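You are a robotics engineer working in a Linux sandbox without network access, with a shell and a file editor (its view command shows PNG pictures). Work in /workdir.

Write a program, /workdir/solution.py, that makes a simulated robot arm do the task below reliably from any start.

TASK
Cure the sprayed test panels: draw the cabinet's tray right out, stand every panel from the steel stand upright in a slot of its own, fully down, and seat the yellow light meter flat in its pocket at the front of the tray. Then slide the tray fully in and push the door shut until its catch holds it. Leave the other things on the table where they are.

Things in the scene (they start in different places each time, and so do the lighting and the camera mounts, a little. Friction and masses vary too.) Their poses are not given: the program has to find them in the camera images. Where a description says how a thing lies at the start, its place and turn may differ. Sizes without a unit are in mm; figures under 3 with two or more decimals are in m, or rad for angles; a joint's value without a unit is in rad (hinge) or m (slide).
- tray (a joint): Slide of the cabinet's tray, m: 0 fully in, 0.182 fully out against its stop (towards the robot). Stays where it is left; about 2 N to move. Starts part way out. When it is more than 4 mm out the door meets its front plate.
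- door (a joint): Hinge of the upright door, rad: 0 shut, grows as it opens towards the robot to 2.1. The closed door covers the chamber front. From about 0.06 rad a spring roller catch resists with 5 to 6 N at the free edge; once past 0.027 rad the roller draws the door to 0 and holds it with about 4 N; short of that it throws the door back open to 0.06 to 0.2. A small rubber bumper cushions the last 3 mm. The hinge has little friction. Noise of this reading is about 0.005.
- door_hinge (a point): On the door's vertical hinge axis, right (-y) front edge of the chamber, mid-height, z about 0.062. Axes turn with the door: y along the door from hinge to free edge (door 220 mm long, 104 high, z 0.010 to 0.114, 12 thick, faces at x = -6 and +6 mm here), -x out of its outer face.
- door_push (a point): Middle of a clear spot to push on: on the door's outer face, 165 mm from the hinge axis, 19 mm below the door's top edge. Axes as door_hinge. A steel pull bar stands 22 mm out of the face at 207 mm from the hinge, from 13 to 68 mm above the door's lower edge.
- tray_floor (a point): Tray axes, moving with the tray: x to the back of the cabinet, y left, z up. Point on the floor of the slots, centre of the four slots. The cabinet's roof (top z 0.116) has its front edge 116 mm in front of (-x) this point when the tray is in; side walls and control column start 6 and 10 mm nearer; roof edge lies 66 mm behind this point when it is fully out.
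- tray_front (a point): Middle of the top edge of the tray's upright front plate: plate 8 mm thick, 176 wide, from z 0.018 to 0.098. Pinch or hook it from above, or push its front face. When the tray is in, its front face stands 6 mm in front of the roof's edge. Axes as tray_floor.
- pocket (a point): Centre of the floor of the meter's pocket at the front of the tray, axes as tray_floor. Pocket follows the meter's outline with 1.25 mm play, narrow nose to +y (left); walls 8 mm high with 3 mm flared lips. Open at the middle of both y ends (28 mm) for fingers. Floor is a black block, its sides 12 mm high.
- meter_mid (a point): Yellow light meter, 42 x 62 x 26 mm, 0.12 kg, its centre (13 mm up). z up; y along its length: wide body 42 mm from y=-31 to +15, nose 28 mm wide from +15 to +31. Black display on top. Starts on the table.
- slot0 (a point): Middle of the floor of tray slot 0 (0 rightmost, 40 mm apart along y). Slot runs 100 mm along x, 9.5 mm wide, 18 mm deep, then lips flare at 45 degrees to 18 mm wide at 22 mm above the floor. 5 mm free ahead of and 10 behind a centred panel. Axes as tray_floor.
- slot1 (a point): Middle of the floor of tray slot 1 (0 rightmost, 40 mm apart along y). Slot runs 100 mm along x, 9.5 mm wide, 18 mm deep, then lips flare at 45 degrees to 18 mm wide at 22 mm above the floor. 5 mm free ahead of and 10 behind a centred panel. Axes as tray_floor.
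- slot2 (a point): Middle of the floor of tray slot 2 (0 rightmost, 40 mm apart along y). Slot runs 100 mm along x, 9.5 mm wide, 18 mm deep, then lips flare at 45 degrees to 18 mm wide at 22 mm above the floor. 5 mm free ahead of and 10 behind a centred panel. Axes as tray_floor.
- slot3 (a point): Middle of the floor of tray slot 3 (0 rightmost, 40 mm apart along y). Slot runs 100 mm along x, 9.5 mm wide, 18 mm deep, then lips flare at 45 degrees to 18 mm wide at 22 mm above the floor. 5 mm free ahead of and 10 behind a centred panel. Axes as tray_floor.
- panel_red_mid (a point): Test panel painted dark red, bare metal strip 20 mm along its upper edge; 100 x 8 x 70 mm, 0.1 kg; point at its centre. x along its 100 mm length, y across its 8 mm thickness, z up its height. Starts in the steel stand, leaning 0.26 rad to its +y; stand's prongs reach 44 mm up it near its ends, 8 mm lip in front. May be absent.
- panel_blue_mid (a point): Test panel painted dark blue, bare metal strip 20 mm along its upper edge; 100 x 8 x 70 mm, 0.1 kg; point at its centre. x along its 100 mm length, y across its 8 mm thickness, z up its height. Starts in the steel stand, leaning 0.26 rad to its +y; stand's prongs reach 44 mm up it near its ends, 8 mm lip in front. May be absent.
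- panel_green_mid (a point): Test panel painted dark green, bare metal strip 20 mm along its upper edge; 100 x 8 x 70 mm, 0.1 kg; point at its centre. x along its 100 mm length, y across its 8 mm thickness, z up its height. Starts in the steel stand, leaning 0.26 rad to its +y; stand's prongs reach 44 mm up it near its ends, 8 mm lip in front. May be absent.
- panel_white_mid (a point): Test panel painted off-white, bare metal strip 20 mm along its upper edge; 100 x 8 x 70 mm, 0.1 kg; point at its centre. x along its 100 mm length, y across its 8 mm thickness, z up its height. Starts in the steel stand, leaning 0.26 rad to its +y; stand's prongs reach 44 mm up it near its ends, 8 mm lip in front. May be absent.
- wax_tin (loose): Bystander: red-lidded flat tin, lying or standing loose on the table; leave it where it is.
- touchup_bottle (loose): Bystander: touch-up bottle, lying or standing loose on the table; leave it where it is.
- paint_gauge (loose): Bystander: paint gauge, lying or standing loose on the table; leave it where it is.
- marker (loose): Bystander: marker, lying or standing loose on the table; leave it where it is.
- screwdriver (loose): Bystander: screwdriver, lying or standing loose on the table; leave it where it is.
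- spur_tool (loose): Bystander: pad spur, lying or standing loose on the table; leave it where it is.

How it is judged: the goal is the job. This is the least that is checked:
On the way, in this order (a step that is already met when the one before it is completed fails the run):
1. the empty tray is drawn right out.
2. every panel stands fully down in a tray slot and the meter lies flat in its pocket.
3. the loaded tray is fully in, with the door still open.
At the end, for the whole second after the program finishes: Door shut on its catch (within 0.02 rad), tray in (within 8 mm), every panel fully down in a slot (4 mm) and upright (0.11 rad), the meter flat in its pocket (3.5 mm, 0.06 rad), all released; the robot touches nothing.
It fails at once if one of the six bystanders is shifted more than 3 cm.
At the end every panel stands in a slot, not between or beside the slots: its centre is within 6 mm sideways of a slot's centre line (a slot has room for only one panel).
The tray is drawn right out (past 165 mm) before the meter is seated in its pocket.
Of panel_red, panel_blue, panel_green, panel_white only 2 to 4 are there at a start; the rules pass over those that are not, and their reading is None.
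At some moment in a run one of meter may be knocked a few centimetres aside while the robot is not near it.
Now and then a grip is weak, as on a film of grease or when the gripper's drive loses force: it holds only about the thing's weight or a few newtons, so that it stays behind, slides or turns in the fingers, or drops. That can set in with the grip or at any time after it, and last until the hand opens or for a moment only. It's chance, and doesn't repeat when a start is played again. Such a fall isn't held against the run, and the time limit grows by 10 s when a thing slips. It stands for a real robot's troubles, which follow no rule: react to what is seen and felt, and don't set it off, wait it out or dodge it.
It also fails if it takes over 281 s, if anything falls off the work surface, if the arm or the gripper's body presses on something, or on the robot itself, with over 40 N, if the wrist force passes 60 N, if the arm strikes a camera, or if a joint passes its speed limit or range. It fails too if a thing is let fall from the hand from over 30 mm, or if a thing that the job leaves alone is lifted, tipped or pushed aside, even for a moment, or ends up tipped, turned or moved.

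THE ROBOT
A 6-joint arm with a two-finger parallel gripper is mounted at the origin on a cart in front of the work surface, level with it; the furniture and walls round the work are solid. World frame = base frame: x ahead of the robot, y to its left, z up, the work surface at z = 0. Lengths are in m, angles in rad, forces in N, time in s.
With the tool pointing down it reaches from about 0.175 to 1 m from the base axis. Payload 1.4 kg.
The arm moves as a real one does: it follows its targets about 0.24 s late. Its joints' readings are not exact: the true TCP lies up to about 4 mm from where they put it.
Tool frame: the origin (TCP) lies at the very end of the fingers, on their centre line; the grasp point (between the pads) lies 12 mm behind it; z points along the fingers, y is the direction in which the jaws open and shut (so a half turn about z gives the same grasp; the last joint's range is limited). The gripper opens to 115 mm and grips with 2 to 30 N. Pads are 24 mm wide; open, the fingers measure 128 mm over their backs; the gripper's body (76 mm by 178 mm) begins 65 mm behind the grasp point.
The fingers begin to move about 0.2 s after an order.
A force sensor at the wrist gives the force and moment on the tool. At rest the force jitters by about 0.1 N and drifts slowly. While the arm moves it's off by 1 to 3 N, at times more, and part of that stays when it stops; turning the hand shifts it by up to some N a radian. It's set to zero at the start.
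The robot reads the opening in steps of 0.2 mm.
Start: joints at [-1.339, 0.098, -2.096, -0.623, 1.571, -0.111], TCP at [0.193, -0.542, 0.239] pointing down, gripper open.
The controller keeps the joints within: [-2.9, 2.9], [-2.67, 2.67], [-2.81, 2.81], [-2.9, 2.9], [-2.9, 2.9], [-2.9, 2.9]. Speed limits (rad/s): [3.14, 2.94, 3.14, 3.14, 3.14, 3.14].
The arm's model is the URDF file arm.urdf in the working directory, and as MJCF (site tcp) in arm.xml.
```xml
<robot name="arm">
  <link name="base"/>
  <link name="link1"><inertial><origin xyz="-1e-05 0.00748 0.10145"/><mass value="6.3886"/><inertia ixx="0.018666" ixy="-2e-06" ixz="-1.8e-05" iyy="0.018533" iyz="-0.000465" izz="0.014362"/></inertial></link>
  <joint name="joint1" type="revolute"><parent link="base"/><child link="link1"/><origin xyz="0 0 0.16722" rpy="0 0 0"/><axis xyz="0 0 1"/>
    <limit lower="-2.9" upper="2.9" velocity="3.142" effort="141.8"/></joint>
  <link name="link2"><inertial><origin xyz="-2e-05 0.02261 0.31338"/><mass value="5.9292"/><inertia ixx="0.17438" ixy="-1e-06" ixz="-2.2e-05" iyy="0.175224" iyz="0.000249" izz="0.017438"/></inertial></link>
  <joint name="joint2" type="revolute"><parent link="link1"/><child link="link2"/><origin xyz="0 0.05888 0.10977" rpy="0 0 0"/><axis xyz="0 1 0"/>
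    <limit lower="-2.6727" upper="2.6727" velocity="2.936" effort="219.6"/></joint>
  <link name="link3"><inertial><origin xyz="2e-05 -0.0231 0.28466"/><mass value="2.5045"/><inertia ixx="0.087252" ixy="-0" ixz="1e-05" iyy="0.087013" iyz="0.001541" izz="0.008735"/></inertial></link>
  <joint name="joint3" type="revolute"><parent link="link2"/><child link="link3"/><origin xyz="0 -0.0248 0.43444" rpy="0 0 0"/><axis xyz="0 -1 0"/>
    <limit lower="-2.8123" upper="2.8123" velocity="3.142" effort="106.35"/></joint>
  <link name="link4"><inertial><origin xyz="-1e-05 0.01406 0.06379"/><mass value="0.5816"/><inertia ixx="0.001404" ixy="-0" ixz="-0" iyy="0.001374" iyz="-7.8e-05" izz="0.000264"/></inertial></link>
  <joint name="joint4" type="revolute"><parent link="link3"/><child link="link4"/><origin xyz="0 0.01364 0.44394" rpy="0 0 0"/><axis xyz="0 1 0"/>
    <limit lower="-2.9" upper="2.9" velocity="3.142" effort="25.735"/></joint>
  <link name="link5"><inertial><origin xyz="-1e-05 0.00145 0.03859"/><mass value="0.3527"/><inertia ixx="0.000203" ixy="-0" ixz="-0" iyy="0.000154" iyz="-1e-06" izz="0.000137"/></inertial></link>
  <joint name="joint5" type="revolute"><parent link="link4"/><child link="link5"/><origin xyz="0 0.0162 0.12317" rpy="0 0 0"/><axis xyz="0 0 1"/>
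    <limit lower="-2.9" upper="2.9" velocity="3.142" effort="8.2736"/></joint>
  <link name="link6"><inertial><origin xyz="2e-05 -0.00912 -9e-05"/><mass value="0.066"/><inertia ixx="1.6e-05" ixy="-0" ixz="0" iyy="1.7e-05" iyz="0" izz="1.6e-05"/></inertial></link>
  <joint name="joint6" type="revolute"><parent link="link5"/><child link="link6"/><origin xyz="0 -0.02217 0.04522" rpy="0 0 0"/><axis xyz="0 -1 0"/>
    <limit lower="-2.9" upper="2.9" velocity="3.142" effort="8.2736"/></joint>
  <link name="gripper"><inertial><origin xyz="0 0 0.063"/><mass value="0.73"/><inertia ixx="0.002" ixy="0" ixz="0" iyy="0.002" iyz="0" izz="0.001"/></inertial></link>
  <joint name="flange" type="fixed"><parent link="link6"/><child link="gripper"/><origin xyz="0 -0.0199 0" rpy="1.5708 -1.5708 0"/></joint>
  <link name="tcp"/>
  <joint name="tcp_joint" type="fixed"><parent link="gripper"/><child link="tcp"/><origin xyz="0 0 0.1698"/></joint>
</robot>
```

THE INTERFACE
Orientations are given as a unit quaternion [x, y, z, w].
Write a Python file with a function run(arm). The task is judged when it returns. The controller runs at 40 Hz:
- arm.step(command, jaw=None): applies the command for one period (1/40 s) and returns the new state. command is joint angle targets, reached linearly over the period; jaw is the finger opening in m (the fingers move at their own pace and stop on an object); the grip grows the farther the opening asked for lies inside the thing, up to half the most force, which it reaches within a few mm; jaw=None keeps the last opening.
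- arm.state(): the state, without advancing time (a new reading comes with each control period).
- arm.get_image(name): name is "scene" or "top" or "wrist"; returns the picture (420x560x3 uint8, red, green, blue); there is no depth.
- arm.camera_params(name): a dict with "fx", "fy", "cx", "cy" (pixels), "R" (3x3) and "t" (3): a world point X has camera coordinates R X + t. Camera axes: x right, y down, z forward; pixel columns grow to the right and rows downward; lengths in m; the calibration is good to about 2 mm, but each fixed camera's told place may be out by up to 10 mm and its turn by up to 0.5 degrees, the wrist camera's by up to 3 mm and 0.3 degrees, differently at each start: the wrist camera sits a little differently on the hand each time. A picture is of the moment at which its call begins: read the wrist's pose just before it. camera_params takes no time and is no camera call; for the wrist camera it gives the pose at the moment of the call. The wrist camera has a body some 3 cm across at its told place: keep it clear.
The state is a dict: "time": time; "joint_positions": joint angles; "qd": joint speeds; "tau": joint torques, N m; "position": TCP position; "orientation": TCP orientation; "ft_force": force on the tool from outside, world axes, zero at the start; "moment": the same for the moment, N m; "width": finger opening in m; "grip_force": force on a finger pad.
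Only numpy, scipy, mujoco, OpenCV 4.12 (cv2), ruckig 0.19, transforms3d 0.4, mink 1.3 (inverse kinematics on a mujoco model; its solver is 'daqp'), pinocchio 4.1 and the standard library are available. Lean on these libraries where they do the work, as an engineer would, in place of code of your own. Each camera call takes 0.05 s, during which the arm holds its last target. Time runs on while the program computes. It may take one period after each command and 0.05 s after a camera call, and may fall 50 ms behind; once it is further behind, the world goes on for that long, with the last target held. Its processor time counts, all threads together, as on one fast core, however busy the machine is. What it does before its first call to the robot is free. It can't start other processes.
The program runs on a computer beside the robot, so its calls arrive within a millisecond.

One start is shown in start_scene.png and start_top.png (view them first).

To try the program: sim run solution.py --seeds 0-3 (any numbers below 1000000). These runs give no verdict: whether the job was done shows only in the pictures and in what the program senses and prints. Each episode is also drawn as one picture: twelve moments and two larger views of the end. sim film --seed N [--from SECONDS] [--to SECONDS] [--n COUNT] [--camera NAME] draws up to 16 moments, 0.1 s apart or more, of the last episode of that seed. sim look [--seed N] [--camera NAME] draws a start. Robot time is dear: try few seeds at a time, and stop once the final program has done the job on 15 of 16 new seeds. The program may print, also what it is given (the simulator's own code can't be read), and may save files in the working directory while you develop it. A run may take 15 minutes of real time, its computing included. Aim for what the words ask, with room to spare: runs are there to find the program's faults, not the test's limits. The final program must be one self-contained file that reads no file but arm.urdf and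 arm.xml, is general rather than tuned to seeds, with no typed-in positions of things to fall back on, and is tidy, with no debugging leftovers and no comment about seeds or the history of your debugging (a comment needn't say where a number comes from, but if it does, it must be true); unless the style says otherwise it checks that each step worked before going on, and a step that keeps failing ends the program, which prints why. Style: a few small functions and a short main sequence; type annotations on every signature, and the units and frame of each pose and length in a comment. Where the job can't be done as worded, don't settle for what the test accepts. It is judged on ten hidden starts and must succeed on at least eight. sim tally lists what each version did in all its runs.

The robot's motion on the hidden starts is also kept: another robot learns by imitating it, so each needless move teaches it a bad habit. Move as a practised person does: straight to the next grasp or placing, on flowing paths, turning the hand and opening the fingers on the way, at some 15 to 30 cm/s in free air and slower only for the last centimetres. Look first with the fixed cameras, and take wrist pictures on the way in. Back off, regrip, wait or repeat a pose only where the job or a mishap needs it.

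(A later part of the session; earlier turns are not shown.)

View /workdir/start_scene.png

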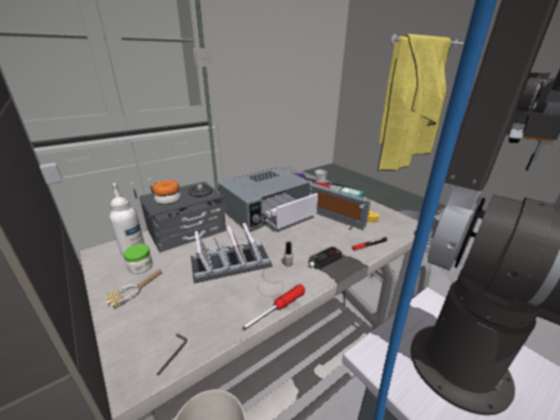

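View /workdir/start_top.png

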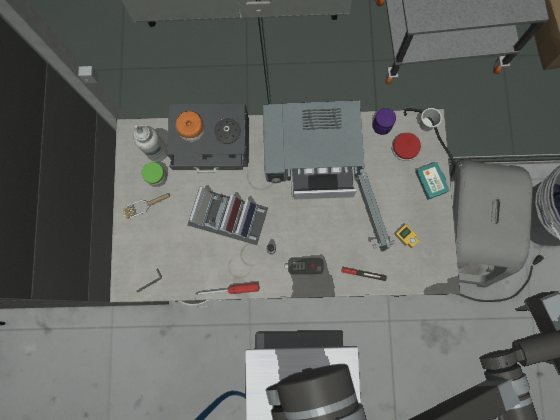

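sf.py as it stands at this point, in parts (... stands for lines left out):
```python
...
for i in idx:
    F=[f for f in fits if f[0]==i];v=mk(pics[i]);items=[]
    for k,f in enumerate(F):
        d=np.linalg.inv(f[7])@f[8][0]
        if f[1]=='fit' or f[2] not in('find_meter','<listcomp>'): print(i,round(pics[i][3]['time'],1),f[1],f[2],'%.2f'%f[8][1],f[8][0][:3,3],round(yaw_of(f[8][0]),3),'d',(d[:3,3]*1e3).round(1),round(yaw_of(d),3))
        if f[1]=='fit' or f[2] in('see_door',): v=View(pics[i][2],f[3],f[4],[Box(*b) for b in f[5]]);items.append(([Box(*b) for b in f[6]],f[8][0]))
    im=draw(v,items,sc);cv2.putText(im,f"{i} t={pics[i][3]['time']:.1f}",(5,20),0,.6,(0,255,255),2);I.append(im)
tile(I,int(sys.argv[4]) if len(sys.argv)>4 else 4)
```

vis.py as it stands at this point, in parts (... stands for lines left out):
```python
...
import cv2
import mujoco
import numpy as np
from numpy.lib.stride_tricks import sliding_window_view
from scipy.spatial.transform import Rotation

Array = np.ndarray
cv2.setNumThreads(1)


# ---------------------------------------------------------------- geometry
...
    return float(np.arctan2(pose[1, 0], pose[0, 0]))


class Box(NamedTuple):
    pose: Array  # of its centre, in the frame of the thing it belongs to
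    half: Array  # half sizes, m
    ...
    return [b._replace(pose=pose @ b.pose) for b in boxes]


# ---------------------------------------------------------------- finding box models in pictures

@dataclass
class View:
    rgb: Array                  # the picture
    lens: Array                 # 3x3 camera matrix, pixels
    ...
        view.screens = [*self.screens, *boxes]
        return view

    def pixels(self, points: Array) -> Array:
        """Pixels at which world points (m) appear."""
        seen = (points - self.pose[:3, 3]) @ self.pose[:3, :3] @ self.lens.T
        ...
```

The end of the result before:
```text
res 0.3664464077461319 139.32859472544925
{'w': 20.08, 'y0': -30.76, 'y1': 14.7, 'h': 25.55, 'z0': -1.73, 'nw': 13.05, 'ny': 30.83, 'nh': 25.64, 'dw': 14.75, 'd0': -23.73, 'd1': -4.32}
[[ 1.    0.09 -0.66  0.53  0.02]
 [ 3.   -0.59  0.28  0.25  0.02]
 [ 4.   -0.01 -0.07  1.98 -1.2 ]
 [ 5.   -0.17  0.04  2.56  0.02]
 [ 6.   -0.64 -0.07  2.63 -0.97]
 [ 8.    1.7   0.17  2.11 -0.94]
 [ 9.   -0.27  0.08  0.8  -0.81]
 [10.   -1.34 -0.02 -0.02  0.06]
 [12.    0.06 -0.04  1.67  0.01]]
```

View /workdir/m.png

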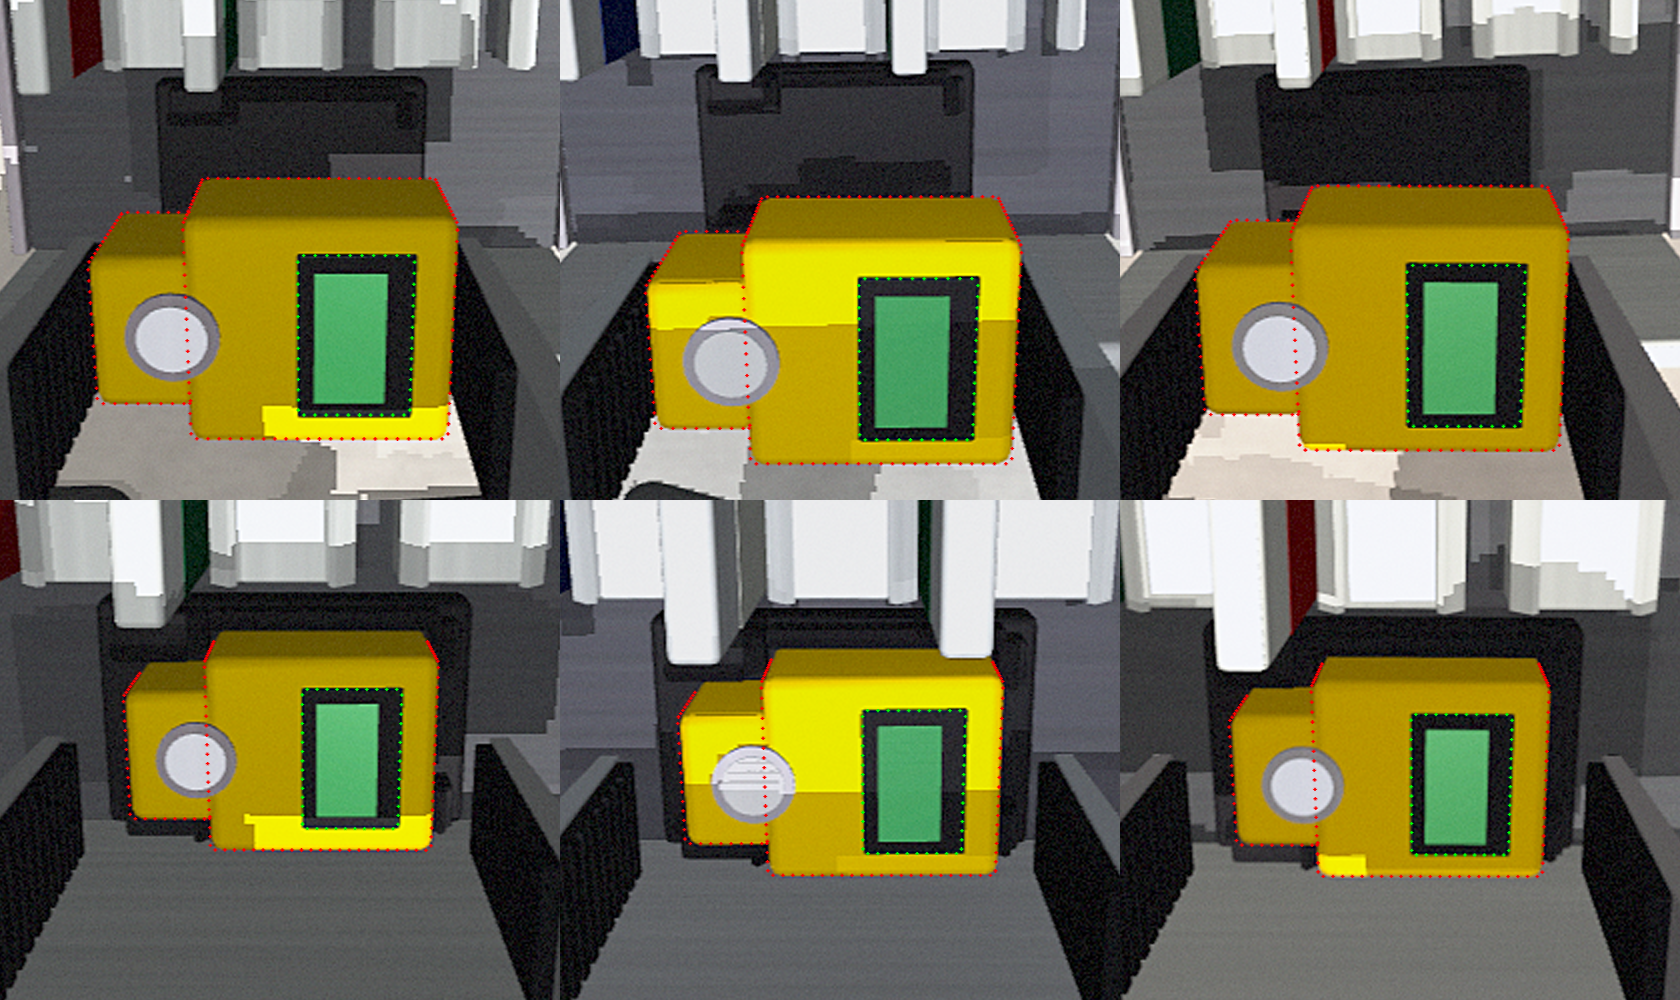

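```bash
cd /workdir; cat > mod.py <<'E'


# ---------------------------------------------------------------- the shapes of things
# Sizes not in the task's description were measured in wrist pictures. Cabinet and tray share x to the back and
# y to the left; their origin lies on the table under the middle of the slots, the cabinet's with the tray right out.

TRAVEL = 0.182                      # m, of the tray
SLOTS = [frame(0.002, 0.04 * i - 0.06, 0.059) for i in range(4)]  # centres of panels standing in them, tray frame
POCKET = frame(-0.0815, 0, 0.036)   # middle of the pocket's floor, tray frame
PLATE_X, PLATE_TOP = -0.118, 0.098  # m, middle and top of the front plate, tray frame
SHELF = frame(0.125, 0, 0.116)      # a clear spot on the roof, cabinet frame
HINGE = frame(0.0505, -0.107)       # the shut door, cabinet frame
BAYS = [frame(0, 0.045 * i - 0.0628, 0.0567, roll=-0.26) for i in range(4)]  # centres of panels, stand frame

HOUSING = [box((56, 256), (-109, 162), (0, 116))]
ROOF = [box((66, 256), (-109, 108), (115, 116)), box((56, 256), (108, 162), (115, 116))]
VENTS = [box((180, 240), (-58, 55), (116, 117), -1)]

PLATE = [box((-122, -114), (-88, 88), (22, 98))]
BLOCK = [box((-112.5, -53.5), (-41.5, 41.5), (24, 36), -1)]
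RACK = ([box((-50, 50), (y - 15.25, y + 15.25), (24, 42), 1) for y in (-40, 0, 40)]
        + [box((-50, 50), (side * 64.75, side * 72), (24, 44), 1) for side in (-1, 1)])
TRAY = PLATE + BLOCK + RACK
POCKET_WALLS = [box((-108, -55), (-36, 36), (30, 44))]
TRAY_BED = [box((-114, 62), (-90, 90), (0, 24))] + [box((-114, 62), (s * 86, s * 90), (0, 38)) for s in (-1, 1)]

# Door frame: on the table under the hinge, y along the door, -x out of its outer face.
DOOR = [box((-6, 16), (8, 220), (10, 114), 1)]
DOOR_TOP = [box((-6, 70), (8, 220), (113, 114), 1)]  # drawn out under the roof, so that only its outer edge shows
PULL_BAR = [box((-30, -6), (200, 214), (20, 80))]

# Stand frame: on the table under its middle, the panels leaning to +y.
BASE = [box((-57.5, 57.5), (-107, 107), (0, 6), -1)]
STAND = (BASE + [box((side * 37.5, side * 45.5), (-101, 101), (6, 20), 1) for side in (-1, 1)]
         + [box((-49, 49), (45 * i - 81, 45 * i - 61.5), (21, 25), 1) for i in range(4)])  # base, rails, ledges
PRONGS = [b for bay in BAYS for b in placed([box((s * 32, s * 43), (4, 6), (-35, 11)) for s in (-1, 1)], bay)]

PANEL = [box((-50, 50), (-4, 4), (15, 35)), box((-50, 50), (-4, 4), (-35, 15))]  # strip, paint; origin at its centre
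METER = [box((-20.3, 20.3), (-30.8, 14.8), (0, 25.5), 1), box((-13.2, 13.2), (14.8, 30.8), (0, 25.5), 1),
         box((-14.8, 14.8), (-23.7, -4.3), (25.5, 26.5), -1)]  # body, nose, display; origin under its centre
E
cat > rob.py <<'E'


# ---------------------------------------------------------------- the robot
# The hand frame is the tool frame turned over: origin at the TCP, z up the fingers, x towards the camera.

PERIOD = 0.025                        # s
FAST, NEAR, CREEP = 0.27, 0.12, 0.01  # m/s: in free air, among things, feeling for a stop
TURN_RATE = 1.4                       # rad/s
BUMP = 22.0                           # N; a resistance that no ordinary move meets
FIRM = 11.0                           # N on a pad; a sound grip gives 15
TURN_OVER = np.diag([1.0, -1.0, -1.0, 1.0])
BULK = [box((-38, 38), (-89, 89), (77, 140)), box((50, 88), (-26, 12), (130, 170))]  # body, camera; hand frame


class Failure(Exception):
    """A step did not work."""


class Lost(Failure):
    """A thing is neither in the fingers nor where it was thought to be."""


def fingers(opening: float) -> list[Box]:
    """The fingers at an opening (m), hand frame."""
    return [box((-13, 13), (side * opening * 500, side * (opening * 500 + 7.5)), (0, 77)) for side in (-1, 1)]


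def pads(opening: float) -> list[Box]:
    """The black pads at an opening (m), hand frame."""
    return [box((-11, 11), (side * opening * 500, side * (opening * 500 + 2.9)), (0, 46.3), -1) for side in (-1, 1)]


def wrist_angle(hand: Array) -> float:
    """About where the last joint stands (rad) for a world pose of the hand."""
    first_joint = np.arctan2(hand[1, 3], hand[0, 3]) - np.arcsin(0.064 / np.hypot(*hand[:2, 3]))
    return float((first_joint - yaw_of(hand) + np.pi) % (2 * np.pi) - np.pi)


def coordinates(hand: Array) -> Array:
    """The arguments of frame() for a world pose of the hand, with the yaw wound as the last joint winds it."""
    yaw, roll, pitch = Rotation.from_matrix(hand[:3, :3]).as_euler("ZXY")
    wound = np.arctan2(hand[1, 3], hand[0, 3]) - wrist_angle(hand)
    return np.array([*hand[:3, 3], yaw + 2 * np.pi * round((wound - yaw) / (2 * np.pi)), roll, pitch])


class Robot:
    """Moves the hand along smooth strokes that overlap, and takes pictures."""

    def __init__(self, arm: Any) -> None:
        self.model = mujoco.MjModel.from_xml_path("arm.xml")
        self.data = mujoco.MjData(self.model)
        self.arm, self.state = arm, arm.state()
        self.data.qpos[:] = self.state["joint_positions"]
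        self.plan = coordinates(self.hand)[None]  # the present target, then one for each period to come
        self.jaw = self.state["width"]            # opening asked for, m
        self.held = 0.0                           # width of the thing in the fingers, m
        self.mount = np.eye(4)                    # corrects the wrist camera's told pose, hand frame
        self.top_shift = np.eye(4)                # corrects the top camera's told pose, world

    @property
    def hand(self) -> Array:
        """Where the hand is, world."""
        pose = frame(*self.state["position"])
        pose[:3, :3] = Rotation.from_quat(self.state["orientation"]).as_matrix()
        return pose @ TURN_OVER

    @property
    def goal(self) -> Array:
        """Where the planned strokes will take the hand, world."""
        return frame(*self.plan[-1])

    def solve(self, hand: Array) -> Array:
        """Joint angles (rad) for a world pose of the hand, by Newton steps from the last ones."""
        tool, jacobian = hand @ TURN_OVER, np.zeros((6, 6))
        for _ in range(2):
            mujoco.mj_kinematics(self.model, self.data)
            mujoco.mj_comPos(self.model, self.data)
            mujoco.mj_jacSite(self.model, self.data, jacobian[:3], jacobian[3:], 0)
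            turn = Rotation.from_matrix(tool[:3, :3] @ self.data.site_xmat[0].reshape(3, 3).T).as_rotvec()
            self.data.qpos += np.linalg.solve(jacobian, np.r_[tool[:3, 3] - self.data.site_xpos[0], turn])
        return self.data.qpos.clip(*(self.model.jnt_range * 0.99).T)

    def tick(self) -> None:
        """Run the plan for one period."""
        self.plan = self.plan[1:] if len(self.plan) > 1 else self.plan
        self.state = self.arm.step(self.solve(frame(*self.plan[0])), self.jaw)
        if self.state["width"] < self.held - 0.004:
            self.held = 0.0
            steps = np.diff(self.plan[:12], axis=0)
            self.plan = np.cumsum(np.r_[self.plan[:1], steps * np.linspace(1, 0, 11)[:len(steps), None]], axis=0)
            raise Lost("it slipped out of the fingers")

    def stroke(self, path: Sequence[Array], speed: float) -> Array:
        """Lay a stroke through world poses, at `speed` (m/s), over the plan; returns the way left (m) by period."""
        knots = np.array([self.plan[-1], *map(coordinates, path)])
        legs = np.diff(knots, axis=0)
        lengths = np.maximum(np.linalg.norm(legs[:, :3], axis=1), np.abs(legs[:, 3:]).max(1) * speed / TURN_RATE)
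        marks = np.r_[0, np.cumsum(lengths + 1e-9)]
        pace = np.convolve(np.ones(int(marks[-1] / speed / PERIOD) + 1), np.hanning(int(8 + 45 * speed)))
        way = np.cumsum(pace) / pace.sum() * marks[-1]
        shifts = np.array([np.interp(way, marks, axis) for axis in (knots - knots[0]).T]).T
        periods = np.arange(max(len(shifts), len(self.plan)))
        self.plan = self.plan.take(periods, 0, mode="clip") + shifts.take(periods, 0, mode="clip")
        return marks[-1] - way[1:]

    def resistance(self) -> float:
        """Force (N) against the hand on the way to its present target."""
        way = self.plan[0, :3] - self.state["position"]
        return float(-self.state["ft_force"] @ way / max(np.linalg.norm(way), 0.001))

    def move_until(self, stop: Callable[[], bool], *path: Array, speed: float = FAST, lead: float = 0.0) -> bool:
        """Move through world poses, but halt and return True as soon as `stop` holds.

        Returns `lead` (m) before the end, so that the next stroke blends in; if that is negative, once the
        arm, which lags, has caught up.
        """
        for left in np.r_[self.stroke(path, speed), np.zeros(10)]:
            self.tick()
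            if stop():
                self.plan = np.linspace(self.plan[0], coordinates(self.hand), 3)
                return True
            if left <= lead:
                break
        return False

    def move(self, *path: Array, speed: float = FAST, lead: float = 0.0) -> None:
        """Move through world poses where nothing should be in the way; `speed` in m/s, `lead` in m."""
        if self.move_until(lambda: self.resistance() > BUMP, *path, speed=speed, lead=lead):
            raise Failure("the hand met something on its way")

    def feel(self, target: Array, force: float, speed: float = CREEP, lead: float = -1.0) -> bool:
        """Move to a world pose (`speed` in m/s, `lead` in m); True if a resistance of `force` (N) stops it."""
        return self.move_until(lambda: self.resistance() > force, target, speed=speed, lead=lead)

    def arrive(self, within: float) -> None:
        """Run on until the hand is `within` (m) of its goal."""
        for _ in range(len(self.plan) + 30):
            if np.linalg.norm(self.state["position"] - self.plan[-1, :3]) < within:
                return
            self.tick()

    def grip(self, width: float) -> bool:
        """Close the fingers on a thing `width` (m) across; False if they hold it only weakly."""
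        self.jaw = 0.0
        for _ in range(30):
            self.tick()
            on_it = abs(self.state["width"] - width) < 0.003
            if on_it and self.state["grip_force"] > FIRM:
                self.held = self.state["width"]
                return True
        if not on_it:
            raise Lost("it is not between the fingers")
        return False

    def release(self, opening: float, periods: int = 5) -> None:
        """Set the fingers going to `opening` (m); by default they let go just as a next stroke gets under way."""
        self.held, self.jaw = 0.0, opening
        for _ in range(periods):
            self.tick()

    def look(self, camera: str = "wrist") -> View:
        """Take a picture."""
        self.state, told = self.arm.state(), self.arm.camera_params(camera)
        hand, pose = self.hand, np.eye(4)
        pose[:3, :3], pose[:3, 3] = told["R"], told["t"]
        lens = np.array([[told["fx"], 0, told["cx"]], [0, told["fy"], told["cy"]], [0, 0, 1]])
        fix = hand @ self.mount @ inv(hand) if camera == "wrist" else self.top_shift
        screens = placed(fingers(self.state["width"]) + [box((-15, 15), (-89, 89), (75, 100))], hand)
        return View(self.arm.get_image(camera), lens, fix @ inv(pose), screens)

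    def calibrate(self) -> None:
        """Find how the wrist camera really sits, from where it sees the pads."""
        view = self.look()
        view.screens = []
        seen, score = fit(view, pads(self.state["width"]), self.hand, [0.003] * 3 + [0.002] * 3,
                          0.002, (12, 8, 5, 3, 2, 2))
        need(score, 0.4, "the pads")
        self.mount = inv(seen) @ self.hand
E
cat > job.py <<'E'


# ---------------------------------------------------------------- the loose things, and how to hold them

class Grip(NamedTuple):
    pose: Array     # of the hand, in the thing's frame
    width: float    # of the thing between the pads, m
    opening: float  # of the fingers on the way in, m


class Kind(NamedTuple):
    boxes: list[Box]
    tint: Tint | None     # what sets it off from its surroundings, if not lightness
    carry: float          # TCP height (m) at which it clears the cabinet and the door
    clutter: float        # height (m) that bystanders may have where it comes to lie
    final: list[Grip]     # grips with which it can be put in its place
    others: list[Grip]    # grips with which it can be moved to the roof
    rests: list[Array]    # ways to put it down there, best first, relative to the spot
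    lies: list[Array]     # ways it may lie after a fall, relative to the table under it


def flat_panel_grip(slant: float, yaw: float) -> Grip:
    """On the ends of a lying panel, the hand `slant` (rad) off the panel's z, the pads just short of its far face."""
    side = np.sign(slant)
    corner = frame(0, -0.0025 * side, 0, roll=-slant) @ frame(y=-0.0125 * side * (abs(slant) < 1.5), yaw=yaw)
    return Grip(corner, 0.1, 0.114)


QUARTER = np.pi / 2
ALL_ROUND = np.arange(24) * np.pi / 12

PANEL_KIND = Kind(
    PANEL, None, 0.178, 0.065,
    final=[Grip(frame(z=0.016, yaw=yaw), 0.008, 0.024) for yaw in (0, np.pi)],  # on the bare strip
    others=([flat_panel_grip(side * slant, yaw) for side in (1, -1) for slant in (QUARTER, QUARTER / 2)
             for yaw in (QUARTER, -QUARTER)]
            + [Grip(frame(y=-0.0025 * side, roll=-side * QUARTER) @ frame(yaw=yaw), 0.07, 0.088)
               for side in (1, -1) for yaw in (0, np.pi)]),
    rests=[frame(z=0.035), frame(z=0.004, roll=QUARTER), frame(z=0.004, roll=-QUARTER)],
    lies=([frame(z=z, roll=QUARTER) for z in (0.004, 0.028, 0.05, 0.075, 0.1, 0.12)]
          + [frame(z=z, roll=QUARTER + roll) for z in (0.025, 0.055) for roll in (-0.9, -0.45, 0.45, 0.9)]
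          + [frame(z=z, pitch=pitch) @ frame(roll=QUARTER) for z in (0.03, 0.06) for pitch in (-0.45, 0.45)]))

METER_KIND = Kind(
    METER, yellowness, 0.15, 0.03,
    final=[Grip(frame(z=0.011), 0.062, 0.08)],
    others=[Grip(frame(0, y, 0.013, yaw, 0, pitch) @ frame(z=-0.002), width, width + 0.018) for pitch in ALL_ROUND
            for y, yaw, width in ((0, 0, 0.062), (0, np.pi, 0.062), (-0.005, QUARTER, 0.042), (-0.005, -QUARTER, 0.042))],
    rests=[frame(), frame(-0.013, 0, 0.021, pitch=QUARTER), frame(0.013, 0, 0.021, pitch=-QUARTER)],
    lies=[frame(z=z) @ lie for z in (0, 0.03, 0.116) for lie in (
        frame(), frame(z=0.021, pitch=QUARTER), frame(z=0.021, pitch=-QUARTER), frame(z=0.026, pitch=np.pi),
        frame(z=0.031, roll=QUARTER))])


@dataclass
class Thing:
    kind: Kind
    pose: Array               # world
    bay: Array | None = None  # its pose in the stand's frame, as long as it leans there untouched


@dataclass
class Scene:
    cabinet: Array  # world
    stand: Array    # world
    drawn: float    # how far the tray is out, m
    swing: float    # how far the door is open, rad
    waiting: list[Array] = field(default_factory=list)  # panels not yet begun, right to left, stand frame
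    loaded: list[Array] = field(default_factory=list)   # panels in their slots, tray frame

    @property
    def tray(self) -> Array:
        """World pose of the tray."""
        return self.cabinet @ frame(TRAVEL - self.drawn)

    @property
    def door(self) -> Array:
        """World pose of the door."""
        return self.cabinet @ HINGE @ frame(yaw=self.swing)

    def other_panels(self) -> list[Array]:
        """World poses of the panels that are not being handled."""
        return [self.stand @ bay for bay in self.waiting] + [self.tray @ slot for slot in self.loaded]

    def solids(self) -> list[Box]:
        """All that is known to be in the hand's way, world."""
        return (placed(HOUSING, self.cabinet) + placed(DOOR + PULL_BAR, self.door) + placed(TRAY + TRAY_BED, self.tray)
                + placed(STAND + PRONGS, self.stand) + panels(self.other_panels()))


def panels(poses: Iterable[Array]) -> list[Box]:
    """The boxes of panels at these poses, in the poses' parent frame."""
    return [b for pose in poses for b in placed(PANEL, pose)]


def fits(hand: Array, opening: float, solids: list[Box], clutter: float) -> bool:
    """Whether the hand can take up a world pose, fingers at `opening` (m), among bystanders `clutter` (m) high."""
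    if tilt(hand) > 0.83 or abs(wrist_angle(hand)) > 2.8 - 0.5 * tilt(hand):
        return False
    bulk, tips = skin(placed(BULK, hand)), skin(placed(fingers(opening), hand))
    return bulk[:, 2].min() > clutter and gap(bulk, solids) > 0.007 and gap(tips, solids) > 0.0003


def choose_grip(thing: Thing, scene: Scene) -> tuple[Grip, Array | None]:
    """A grip that can take the thing to its place, or else one with a world pose on the roof to put it down in."""
    kind, solids = thing.kind, scene.solids()

    def usable(grips: list[Grip]) -> Iterable[Grip]:
        ranked = sorted(grips, key=lambda g: tilt(thing.pose @ g.pose) + 0.03 * abs(yaw_of(thing.pose @ g.pose)))
        return (g for g in ranked if fits(thing.pose @ g.pose, g.opening, solids, kind.clutter))

    for grip in usable(kind.final):
        return grip, None
    for rest, grip, yaw in itertools.product(kind.rests, usable(kind.others), (0, -QUARTER, QUARTER)):
        spot = scene.cabinet @ SHELF @ frame(yaw=yaw) @ rest
        if fits(spot @ grip.pose, grip.opening, solids, 0):
            return grip, spot
    raise Failure("there is no room to grasp it")


# ---------------------------------------------------------------- seeing the scene
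# Slack for fit(): world x, y, z in m, then turns about them in rad.

FROM_TOP = (0.01, 0.01, 0, 0, 0, 0.05)
FROM_WRIST = (0.004, 0.004, 0.002, 0, 0, 0.02)
RESTING = (0.004, 0.004, 0.0015, 0.02, 0.02, 0.1)
ANYHOW = (0.008, 0.008, 0.015, 0.25, 0.25, 0.15)


def see_door(view: View, scene: Scene, model: list[Box], spread: float, reach: float) -> None:
    """Update the door's angle, looking `spread` (rad) either side of the last one and `reach` (m) about the hinge."""
    view = view.tinted(blueness).behind(placed(ROOF, scene.cabinet))
    door, score = search(view, model, scene.door, (reach, reach), np.arange(-spread, spread, 0.01), 0.002, 0.012)
    print('see_door', round(score, 2), round(yaw_of(inv(scene.cabinet) @ door), 3))
    need(score, 0.1, "the door")
    scene.swing = yaw_of(inv(scene.cabinet) @ door)


def survey(robot: Robot) -> Scene:
    """Find cabinet, stand, tray and door anywhere in front of the robot, with the top camera."""
    view = robot.look("top")
    cabinet, score = search(view, ROOF + VENTS, frame(0.5), (0.2, 0.4), np.arange(-0.3, 0.31, 0.04), 0.004, 0.012)
    need(score, 0.3, "the cabinet")
    cabinet = fit(view, ROOF, cabinet, FROM_TOP, 0.008, (3, 2, 1.5))[0]
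    stand, score = search(view, BASE, frame(0.55), (0.25, 0.5), np.arange(-0.72, 0.73, 0.08), 0.005, 0.012)
    need(score, 0.4, "the stand")
    stand = fit(view, BASE, stand, FROM_TOP, 0.006, (3, 2, 1.5))[0]
    tray, score = search(view.behind(placed(ROOF, cabinet)), PLATE + BLOCK, cabinet @ frame(TRAVEL / 2),
                         (TRAVEL / 2, 0), [0], 0.002)
    need(score, 0.25, "the tray")
    scene = Scene(cabinet, stand, TRAVEL - (inv(cabinet) @ tray)[0, 3], 1.75)
    see_door(view, scene, DOOR, 0.4, 0.002)
    return scene


def see_tray(view: View, scene: Scene, reach: float) -> None:
    """Update cabinet and tray from a wrist picture, looking `reach` (m) around."""
    under = view.behind(placed(ROOF, scene.cabinet) + panels(scene.other_panels()))
    tray = search(under, TRAY, scene.tray, (reach, reach), (-reach, 0, reach), 0.0012, 0.008)[0]
    tray, score = fit(under, TRAY, tray, FROM_WRIST)
    need(score, 0.3, "the tray")
    expected = tray @ frame(scene.drawn - TRAVEL)
    cabinet, score = search(view, ROOF[:1], expected, (0.012, 0), [0], 0.0006)
    if score < 0.35:  # the roof's edge is out of sight: the cabinet stays as far back as it was
        cabinet = expected @ frame((inv(expected) @ scene.cabinet)[0, 3])
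    scene.cabinet, scene.drawn = cabinet, TRAVEL - (inv(cabinet) @ tray)[0, 3]


def see_stand(view: View, scene: Scene, bays: list[Array], reach: float) -> None:
    """Update the stand, with panels in `bays` (its frame), from a wrist picture, looking `reach` (m) around."""
    model = STAND + panels(bays)
    stand = search(view, model, scene.stand, (reach, reach), (-1.5 * reach, 0, 1.5 * reach), 0.0012, 0.012)[0]
    stand, score = fit(view, model, stand, FROM_WRIST, 0.006)
    need(score, 0.2, "the stand")
    scene.stand = stand


def see_panels(view: View, scene: Scene) -> None:
    """List the panels in the stand: the choice of bays that best explains which edges show and which don't."""
    poses = [search(view, PANEL, scene.stand @ bay, (0.006, 0), [0], 0.001, 0.005)[0] for bay in BAYS]
    points, evidence, owner = [], [], []
    for index, (model, pose) in enumerate([(PANEL, pose) for pose in poses] + [(STAND + PRONGS, scene.stand)]):
        edges = outline(view, model, pose, 0.004)
        points.append(apply(pose, edges.points))
        evidence.append(nearest_edges(view, *flatten(edges, pose, view.pixels), edges.tone, 1.5)[1] - 0.5)
        owner.append(np.full(len(edges.tone), index))
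    points, evidence, owner = map(np.concatenate, (points, evidence, owner))
    hides = np.array([~view.shows(points, placed(PANEL, pose)) for pose in poses])
    choices = [list(bays) for count in (2, 3, 4) for bays in itertools.combinations(range(4), count)]
    best = max(choices, key=lambda bays: evidence[np.isin(owner, bays + [4]) & ~hides[bays].any(0)].sum())
    print('bays', sorted([(round(float(evidence[np.isin(owner, bays + [4]) & ~hides[bays].any(0)].sum()), 1), bays) for bays in choices])[::-1][:3])
    scene.waiting = [inv(scene.stand) @ poses[bay] for bay in best]


def see_meter(view: View, table: float) -> Array:
    """World pose of the meter anywhere in a picture, lying on the table at height `table` (m)."""
    view = view.tinted(yellowness)
    mask = np.uint8((view.shade > 0.3) & (abs(view.rgb[..., 0] / (view.rgb[..., 1] + 1.0) - 1.1) < 0.3))
    mask = cv2.morphologyEx(mask, cv2.MORPH_CLOSE, np.ones((3, 3)))
    found = [(np.eye(4), 0.0)]
    for contour in cv2.findContours(mask, cv2.RETR_EXTERNAL, cv2.CHAIN_APPROX_SIMPLE)[0]:
        centre, sides, angle = cv2.minAreaRect(np.float32(view.on_plane(contour[:, 0], table + 0.02)[:, :2]))
        if 0.025 < min(sides) and max(sides) < 0.09:
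            found += [search(view, METER, frame(*centre, table, np.radians(angle) + turn * QUARTER), (0.012, 0.012),
                             (-0.3, -0.15, 0, 0.15, 0.3), 0.0015) for turn in range(4)]
    meter, score = max(found, key=lambda candidate: candidate[1])
    need(score, 0.25, "the meter")
    return fit(view, METER, meter, (0.004, 0.004, 0, 0, 0, 0.15), 0.003, (4, 3, 2, 2))[0]


def see_thing(view: View, scene: Scene, thing: Thing) -> None:
    """Update a thing's pose from a wrist picture on the way to it."""
    if thing.bay is not None:
        see_stand(view, scene, [thing.bay, *scene.waiting], 0.004)
        thing.pose = scene.stand @ thing.bay
        return
    view = view.tinted(thing.kind.tint)
    pose = search(view, thing.kind.boxes, thing.pose, (0.012, 0.012), (-0.12, -0.06, 0, 0.06, 0.12), 0.001)[0]
    pose, score = fit(view, thing.kind.boxes, pose, RESTING, 0.003)
    print('see_thing', round(score, 2), (pose - thing.pose)[:3, 3].round(4))
    if score < 0.35:
        raise Lost("it is not where it was seen")
    thing.pose = pose


def see_grip(view: View, hand: Array, grip: Grip) -> Grip:
    """The grip on the meter as it really is, from a wrist picture taken with the hand at this world pose."""
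    local = View(view.rgb, view.lens, inv(hand) @ view.pose, fingers(grip.width)).tinted(yellowness)
    meter, score = fit(local, METER, inv(grip.pose), (0.004, 0, 0.002, 0, 0.05, 0), 0.002, (14, 8, 4, 2, 2))
    print('see_grip', round(score, 2), meter[:3, 3].round(4), round(tilt(meter), 3))
    if tilt(meter) < 0.06:  # as good as level: only its place between the pads counts
        meter, score = fit(local, METER, inv(grip.pose), (0.004, 0, 0.002, 0, 0, 0), 0.002, (14, 8, 4, 2, 2))
    return grip._replace(pose=inv(meter)) if score > 0.35 else grip


def in_place(view: View, scene: Scene, thing: Thing, place: Array) -> bool:
    """Update the pose of a thing just let go at `place` (tray frame); whether it sits there properly."""
    view = view.tinted(thing.kind.tint).behind(panels(scene.other_panels()))
    if thing.kind is METER_KIND:
        view = view.behind(placed(POCKET_WALLS, scene.tray))
        thing.pose, score = fit(view, METER, scene.tray @ place, (0.004, 0.004, 0.003, 0.1, 0.1, 0.1), 0.002,
                                (12, 8, 4, 2, 2))
        limits = (0.004, 0.004, 0.0045)
    else:
        thing.pose, score = search(view.behind(placed(RACK, scene.tray)), PANEL, scene.tray @ place, (0.02, 0.002),
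                                   [0], 0.0007, 0.003)
        limits = (0.008, 0.004, 0.004)
    error = inv(scene.tray @ place) @ thing.pose
    print('in_place', round(score, 2), error[:3, 3].round(4), round(tilt(error), 3))
    if score < 0.2:
        raise Lost("it is not where it was put")
    return bool((abs(error[:3, 3]) < limits).all() and tilt(error) < 0.1)


def hunt(view: View, scene: Scene, thing: Thing, likely: list[Array]) -> Array:
    """World pose of a thing that has gone astray, somewhere in a wrist picture; `likely` poses are tried too."""
    kind, view = thing.kind, view.tinted(thing.kind.tint)
    middle = view.on_plane(np.array([[280.0, 190.0]]), 0.03)[0]
    found = [search(view, kind.boxes, frame(*middle[:2], scene.cabinet[2, 3], heading) @ lie, (0.13, 0.16),
                    np.linspace(-0.33, 0.33, 6), 0.003, 0.008) for lie in kind.lies for heading in ALL_ROUND[::3]]
    others = scene.other_panels()
    poses = [pose for pose, _ in sorted(found, key=lambda candidate: -candidate[1])
             if all(np.linalg.norm((pose - other)[:3, 3]) > 0.02 for other in others)]
    view = view.behind(panels(others))
    pose, score = max([fit(view, kind.boxes, pose, ANYHOW, 0.003, (8, 6, 4, 3, 2, 2)) for pose in poses[:30]]
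                      + [fit(view, kind.boxes, pose, RESTING, 0.003, (8, 4, 2, 2)) for pose in likely],
                      key=lambda candidate: candidate[1])
    print('hunt', round(score, 2), pose[:3, 3].round(3), pose[:3, 2].round(2))
    need(score, 0.4, "where it has got to")
    return pose


# ---------------------------------------------------------------- the job

CLEAR = 0.15  # m, TCP height at which the empty hand passes over everything


def retry(robot: Robot, what: str, step: Callable[[], None], tries: int = 3) -> None:
    """Run a step until it works; after a failure the hand first backs out upwards."""
    for attempt in range(1, tries + 1):
        try:
            return step()
        except Failure as why:
            print(f"{what}, try {attempt}: {why}")
            if not robot.held:
                robot.release(max(robot.jaw, robot.state["width"] + 0.01))
            robot.move(at_height(robot.goal, max(CLEAR, robot.goal[2, 3])), lead=0.01)
    raise Failure(f"{what} keeps failing")


def draw_tray(robot: Robot, scene: Scene) -> None:
    """Take the front plate loosely between the fingers and draw the tray out against its stop."""
    pinch = frame(PLATE_X, 0, PLATE_TOP - 0.014, -QUARTER)  # the hand, tray frame
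    robot.jaw = 0.03
    robot.move(at_height(scene.tray @ pinch, CLEAR + 0.01), lead=0.002)
    guess = scene.cabinet
    see_tray(robot.look(), scene, 0.025)
    shift = frame(*(scene.cabinet - guess)[:2, 3])  # the top camera's error, world
    robot.top_shift, scene.stand = shift @ robot.top_shift, shift @ scene.stand
    robot.move(scene.tray @ frame(z=0.03) @ pinch, lead=0.015)
    robot.move(scene.tray @ pinch, speed=NEAR)
    robot.release(0.0105)
    robot.move(scene.cabinet @ frame(0.001) @ pinch, speed=0.17, lead=0.001)
    stopped = robot.feel(scene.cabinet @ frame(-0.008) @ pinch, 6)
    scene.drawn = min(TRAVEL, TRAVEL + PLATE_X - (inv(scene.cabinet) @ robot.hand)[0, 3])
    if not stopped or scene.drawn < TRAVEL - 0.006:
        raise Failure("the tray did not come out to its stop")
    robot.release(0.024)
    robot.move(at_height(robot.goal, PANEL_KIND.carry), lead=0.06)


def count_panels(robot: Robot, scene: Scene) -> None:
    """Look over the stand on the way to its first panel."""
    robot.move(scene.stand @ frame(0, -0.035, PANEL_KIND.carry), lead=0.002)
    robot.arrive(0.03)
    view = robot.look()
    see_stand(view, scene, [], 0.02)
    see_panels(view, scene)


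def along_fingers(hand: Array, z: float) -> Array:
    """The hand's world pose, drawn back along its fingers to height z (m)."""
    return hand @ frame(z=(z - hand[2, 3]) / hand[2, 2])


def pick(robot: Robot, scene: Scene, thing: Thing, grip: Grip) -> None:
    """Go to a thing, look at it on the way in, grip it and lift it; a weak grip is taken again on the spot."""
    grasp = thing.pose @ grip.pose
    robot.jaw = grip.opening
    robot.move(along_fingers(grasp, max(CLEAR, grasp[2, 3] + 0.06)), lead=0.025)
    robot.move(grasp @ frame(z=0.05), speed=0.2, lead=0.005)
    see_thing(robot.look(), scene, thing)
    grasp = thing.pose @ grip.pose
    robot.move(grasp @ frame(z=0.008), speed=NEAR, lead=0.004)
    robot.move(grasp, speed=0.04)
    robot.arrive(0.005)
    up = along_fingers(grasp, max(thing.kind.carry, grasp[2, 3] + 0.05))
    for _ in range(3):
        if robot.grip(grip.width):
            thing.bay = None
            if not robot.move_until(lambda: robot.state["grip_force"] < FIRM, up, speed=0.22,
                                    lead=0.4 * (thing.kind.carry - 0.09)):
                return
            robot.held = 0.0
            robot.feel(grasp, 6, 0.04)
        print("Weak grip: gripping again")
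        robot.release(grip.width + 0.008, 12)
        robot.move(grasp, speed=0.04)
    raise Failure("the grip stays weak")


def lower(robot: Robot, seat: Array, depth: float) -> None:
    """Bring the hand straight down to a world pose, gently for the last `depth` (m), or until the thing lands."""
    robot.move(frame(z=depth) @ seat, speed=NEAR, lead=0.004)
    if not robot.feel(frame(z=0.002) @ seat, 7, 0.055, 0.001):
        robot.feel(frame(z=-0.0005) @ seat, 4)


def let_go(robot: Robot, grip: Grip, z: float) -> None:
    """Open the fingers and draw them back to height z (m)."""
    robot.release(min(grip.opening, grip.width + 0.014))
    robot.move(along_fingers(robot.goal, z), lead=min(0.04, z - 0.11))


def put_on_roof(robot: Robot, thing: Thing, grip: Grip, spot: Array) -> None:
    """Put the thing in the hand down in a world pose on the roof."""
    seat = spot @ grip.pose
    robot.move(at_height(seat, max(thing.kind.carry, seat[2, 3] + 0.025)), lead=0.005)
    lower(robot, seat, 0.008)
    thing.pose = spot
    let_go(robot, grip, seat[2, 3] + 0.06)


def put_in_tray(robot: Robot, scene: Scene, thing: Thing, grip: Grip, place: Array) -> None:
    """Put the thing in the hand in its place (tray frame), looking at the tray on the way down."""
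    is_meter = thing.kind is METER_KIND
    if not is_meter:
        grip = PANEL_KIND.final[0]  # a panel may stand either way round
    robot.move(at_height(scene.tray @ place, thing.kind.carry), lead=0.01 if is_meter else 0.03)
    robot.move(at_height(scene.tray @ place, 0.125), speed=0.2, lead=0.004)
    view = robot.look()
    grip = see_grip(view, robot.hand, grip) if is_meter else grip
    see_tray(view.behind(placed(thing.kind.boxes, robot.hand @ inv(grip.pose))), scene, 0.006)
    seat = scene.tray @ place @ grip.pose
    lower(robot, seat, 0.018 if is_meter else 0.028)
    print('put', round(robot.hand[2, 3] - seat[2, 3], 4))
    let_go(robot, grip, 0.13 if is_meter else CLEAR)


def find_again(robot: Robot, scene: Scene, thing: Thing, place: Array) -> None:
    """Rise over the spot where a thing was lost and find it; it was on its way to `place` (tray frame)."""
    spot = robot.hand[:2, 3]
    robot.jaw = 0.114
    robot.move(at_height(robot.goal, 0.21), lead=0.05)
    robot.move(frame(spot[0] + 0.02, spot[1], 0.23))
    robot.arrive(0.002)
    thing.pose, thing.bay = hunt(robot.look(), scene, thing, [thing.pose, scene.tray @ place]), None


def load(robot: Robot, scene: Scene, thing: Thing, place: Array) -> None:
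    """Get a thing to its place (tray frame), by way of the roof if it has to be gripped anew or turned up."""
    for _ in range(5):
        try:
            grip, spot = choose_grip(thing, scene)
            pick(robot, scene, thing, grip)
            if spot is not None:
                put_on_roof(robot, thing, grip, spot)
                continue
            put_in_tray(robot, scene, thing, grip, place)
            if in_place(robot.look(), scene, thing, place):
                return
        except Lost as why:
            print(f"Looking for it again: {why}")
            find_again(robot, scene, thing, place)
            error = inv(scene.tray @ place) @ thing.pose
            if (abs(error[:3, 3]) < (0.006, 0.003, 0.004)).all() and tilt(error) < 0.08:
                return
    raise Failure("it does not stay in its place")


def load_panels(robot: Robot, scene: Scene) -> None:
    """Move the panels, rightmost first, to the slots nearest the stand, so that none passes over another."""
    for slot in SLOTS[-len(scene.waiting):]:
        bay = scene.waiting.pop(0)
        panel = Thing(PANEL_KIND, scene.stand @ bay, bay)
        retry(robot, "Loading a panel", lambda: load(robot, scene, panel, slot), 2)
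        scene.loaded.append(slot)


def load_meter(robot: Robot, scene: Scene) -> None:
    """Seat the meter; it is looked for only now, as it may have been knocked aside."""
    meter = Thing(METER_KIND, see_meter(robot.look("top"), scene.cabinet[2, 3]))
    retry(robot, "Seating the meter", lambda: load(robot, scene, meter, POCKET), 2)


def push_tray(robot: Robot, scene: Scene) -> None:
    """Push the tray home by its front plate, with the fingers shut."""
    push = frame(PLATE_X - 0.004 - 0.0125, 0, PLATE_TOP - 0.02)  # the hand against the plate, tray frame
    home = scene.cabinet @ frame(TRAVEL) @ push
    robot.jaw = 0.002
    robot.move(at_height(scene.tray @ frame(-0.012) @ push, 0.13), lead=0.008)
    robot.move(scene.tray @ frame(-0.012) @ push, speed=0.2, lead=0.012)
    robot.move(scene.tray @ frame(0.002) @ push, speed=0.05, lead=0.002)
    stopped = robot.feel(home @ frame(-0.002), 15, 0.17, 0.001) or robot.feel(home @ frame(0.006), 7)
    scene.drawn = -(inv(home) @ robot.hand)[0, 3]
    print('push', round(scene.drawn, 4))
    robot.move(robot.goal @ frame(-0.02), speed=NEAR, lead=0.014)
    if not stopped or scene.drawn > 0.0035:
        raise Failure("the tray did not go fully in")


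def on_door(scene: Scene, swing: float) -> Array:
    """World pose of the shut hand against the door's outer face when that stands at `swing` (rad)."""
    finger = 0.0125 * abs(np.cos(swing)) + 0.008 * abs(np.sin(swing))
    return scene.cabinet @ HINGE @ frame(yaw=swing) @ frame(-0.006 - finger, 0.165, 0.095, -swing)


def shut_door(robot: Robot, scene: Scene) -> None:
    """Reach over the door, swing it to, press it past its catch, let go and see that it stays."""
    behind, start = on_door(scene, scene.swing + 0.13), max(scene.swing - 0.04, 0.085)
    robot.move(at_height(robot.goal, 0.14), lead=0.04)
    robot.move(at_height(behind, 0.14), lead=0.008)
    robot.move(behind, speed=0.2, lead=0.01)
    robot.move(on_door(scene, start), speed=0.08, lead=0.006)
    robot.move(*(on_door(scene, swing) for swing in np.linspace(start, 0.075, 25)), speed=0.2, lead=0.002)
    robot.feel(on_door(scene, 0.004), 30, 0.012)
    robot.move(on_door(scene, 0) @ frame(-0.045, -0.02, 0.055), speed=0.2)
    robot.arrive(0.004)
    scene.swing = 0.11
    see_door(robot.look(), scene, DOOR_TOP, 0.14, 0)
    if scene.swing > 0.025:
        raise Failure("the catch does not hold the door")


def run(arm: Any) -> None:
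    robot = Robot(arm)
    try:
        robot.calibrate()
        scene = survey(robot)
        retry(robot, "Drawing the tray", lambda: draw_tray(robot, scene))
        retry(robot, "Counting the panels", lambda: count_panels(robot, scene))
        load_panels(robot, scene)
        load_meter(robot, scene)
        retry(robot, "Pushing the tray in", lambda: push_tray(robot, scene))
        retry(robot, "Shutting the door", lambda: shut_door(robot, scene))
        print(f"Done: {len(scene.loaded)} panels and the meter are in, the door is shut")
    except Failure as why:
        print(f"Stopped: {why}")
E
python - <<'E'
from sub import sub
sub('vis.py',("np.linalg.inv","inv"),("from numpy.lib.stride_tricks import sliding_window_view\n","from numpy.lib.stride_tricks import sliding_window_view\nfrom numpy.linalg import inv\n"),
("Array = np.ndarray\n","Array = np.ndarray\nTint = Callable[[Array, Array, Array], Array]  # from a picture's red, green and blue to one channel\n"),
('''class Box(NamedTuple):''','''def tilt(pose: Array) -> float:
    """Angle (rad) between the pose's z axis and its parent's."""
    return float(np.arccos(np.clip(pose[2, 2], -1, 1)))


def at_height(pose: Array, z: float) -> Array:
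    """The same world pose at height z (m)."""
    return frame(z=z - pose[2, 3]) @ pose


class Box(NamedTuple):'''),
('''

# ---------------------------------------------------------------- finding box models in pictures
''','''

def skin(boxes: Iterable[Box]) -> Array:
    """Points (m) on the boxes' surfaces, a centimetre or so apart, in the boxes' parent frame."""
    grids = [(b, np.array(np.meshgrid(*(np.linspace(-1, 1, int(h / 0.006) + 2) for h in b.half))).reshape(3, -1).T)
             for b in boxes]
    return np.concatenate([apply(b.pose, grid[abs(grid).max(1) == 1] * b.half) for b, grid in grids])


def gap(points: Array, boxes: Iterable[Box]) -> float:
    """Least distance (m) from points to boxes in the same frame."""
    return min(float(np.linalg.norm((abs((points - b.pose[:3, 3]) @ b.pose[:3, :3]) - b.half).clip(0), axis=1).min())
               for b in boxes)


# ---------------------------------------------------------------- finding box models in pictures

def blueness(red: Array, green: Array, blue: Array) -> Array:
    """Sets the blue-grey cabinet off from the table."""
    return 3 * np.log((blue + 20) / (red + 20))


def yellowness(red: Array, green: Array, blue: Array) -> Array:
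    """Sets the meter off from everything near it."""
    return (np.minimum(red, green) - blue) / (green + 20)

'''),
('''    def pixels(self''','''    def tinted(self, tint: Tint | None) -> View:
        """The same view with a tint, which shadows hardly change, in place of lightness."""
        view = copy.copy(self)
        if tint:
            view.shade = tint(*cv2.split(cv2.GaussianBlur(self.rgb.astype(np.float32), (0, 0), 0.8)))
        return view

    def pixels(self'''))
sub('rob.py',('''def fingers(opening''','''def need(score: float, least: float, what: str) -> None:
    """Fail unless a model matches a picture well enough."""
    if score < least:
        raise Failure(f"cannot make out {what} (match {score:.2f})")


def fingers(opening'''))
sub('sf.py',("in('see_door',)","in('see_door','in_place')"),("not in('find_meter','<listcomp>')","not in('see_meter','hunt','see_panels')"),("if f[1]=='fit' or f[2] in","if f[2]=='hunt' and (f[1]!='fit' or f[8][1]<max(g[8][1] for g in F if g[1]=='fit')): continue\n        if f[2]=='see_grip': continue\n        if f[1]=='fit' or f[2] in"),("if f[1]=='fit' or f[2] not in","if f[1]=='fit' and f[2]!='hunt' or f[2] not in"))
E
bash go.sh 2,7,11,13 | grep -v drawn
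```

```text
seed 2: ran (49.8 s, 0.12 s of it while the program computed)
  peaks (forces smoothed over 0.04 s; joint_speed as a share of its limit): {'wrist_N': 21.33, 'joint_speed': 0.32}
  printed:
    see_door 0.23 1.82
    bays [(152.6, [0, 2, 3]), (133.1, [0, 1, 2, 3]), (118.8, [0, 2])]
    put -0.0
    in_place 0.71 [-0.0028  0.0007  0.    ] 0.0
    put -0.0
    in_place 0.71 [-0.0035  0.0007  0.    ] 0.0
    put -0.0
    in_place 0.7 [-0.0042  0.0007  0.    ] 0.0
    see_thing 0.77 [ 0.0018  0.004  -0.0007]
    see_grip 0.75 [-0.0001  0.     -0.0103] 0.017
    put -0.0
    in_place 0.74 [ 0.0008 -0.0001 -0.0011] 0.031
    push 0.0004
    see_door 0.7 0.01
    Done: 3 panels and the meter are in, the door is shut
seed 7: ran (61.86 s, 0.28 s of it while the program computed)
  peaks (forces smoothed over 0.04 s; joint_speed as a share of its limit): {'wrist_N': 24.61, 'joint_speed': 0.42}
  printed:
    see_door 0.27 1.92
    bays [(144.6, [0, 1, 2, 3]), (110.0, [1, 2, 3]), (101.7, [0, 1, 2])]
    put -0.0
    in_place 0.55 [ 0.     -0.0007  0.    ] 0.0
    put 0.0001
    in_place 0.75 [0. 0. 0.] 0.0
    put -0.0
    in_place 0.75 [-0.0007 -0.      0.    ] 0.0
    put -0.0
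    in_place 0.71 [0. 0. 0.] 0.0
    see_thing 0.71 [-0.0015  0.001  -0.    ]
    see_thing 0.78 [-0.     -0.0014  0.0008]
    see_grip 0.73 [ 0.      0.     -0.0109] 0.006
    put -0.0002
    in_place 0.74 [ 0.0003  0.0001 -0.0013] 0.013
    push -0.0003
    see_door 0.65 0.01
    Done: 4 panels and the meter are in, the door is shut
seed 11: ran (40.87 s, 0.17 s of it while the program computed)
  peaks (forces smoothed over 0.04 s; joint_speed as a share of its limit): {'wrist_N': 22.15, 'joint_speed': 0.31}
  printed:
    see_door 0.31 1.98
    bays [(107.4, [0, 2]), (101.2, [0, 1, 2]), (75.8, [0, 2, 3])]
    put -0.0
    in_place 0.74 [-0.007   0.0007  0.    ] 0.0
    put 0.0
    in_place 0.7 [-0.007   0.0007  0.    ] 0.0
    see_thing 0.77 [-0.0021 -0.0015 -0.0004]
    see_grip 0.77 [-0.0003  0.     -0.0096] 0.009
    put -0.0002
    in_place 0.68 [0.0008 0.0001 0.001 ] 0.045
    push 0.0001
    see_door 0.71 0.01
    Done: 2 panels and the meter are in, the door is shut
seed 13: ran (57.21 s, 0.18 s of it while the program computed)
  peaks (forces smoothed over 0.04 s; joint_speed as a share of its limit): {'wrist_N': 26.69, 'joint_speed': 0.28}
  printed:
    see_door 0.27 1.96
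    bays [(132.2, [0, 1, 2, 3]), (94.1, [0, 2, 3]), (92.4, [0, 1, 2])]
    put -0.0
    in_place 0.64 [-0.0007 -0.0007  0.    ] 0.0
    put -0.0
    in_place 0.65 [-0.0035 -0.0007  0.    ] 0.0
    put -0.0
    in_place 0.65 [ 0.     -0.0007  0.    ] 0.0
    Weak grip: gripping again
    put -0.0
    in_place 0.52 [ 0.     -0.0007  0.    ] 0.0
    see_thing 0.74 [ 0.0027  0.0008 -0.0001]
    see_grip 0.74 [-0.0003  0.     -0.0109] 0.011
    put 0.0067
    in_place 0.73 [ 0.0015 -0.0003 -0.0009] 0.015
    push 0.0001
    see_door 0.68 0.01
    Done: 4 panels and the meter are in, the door is shut
4 run
```

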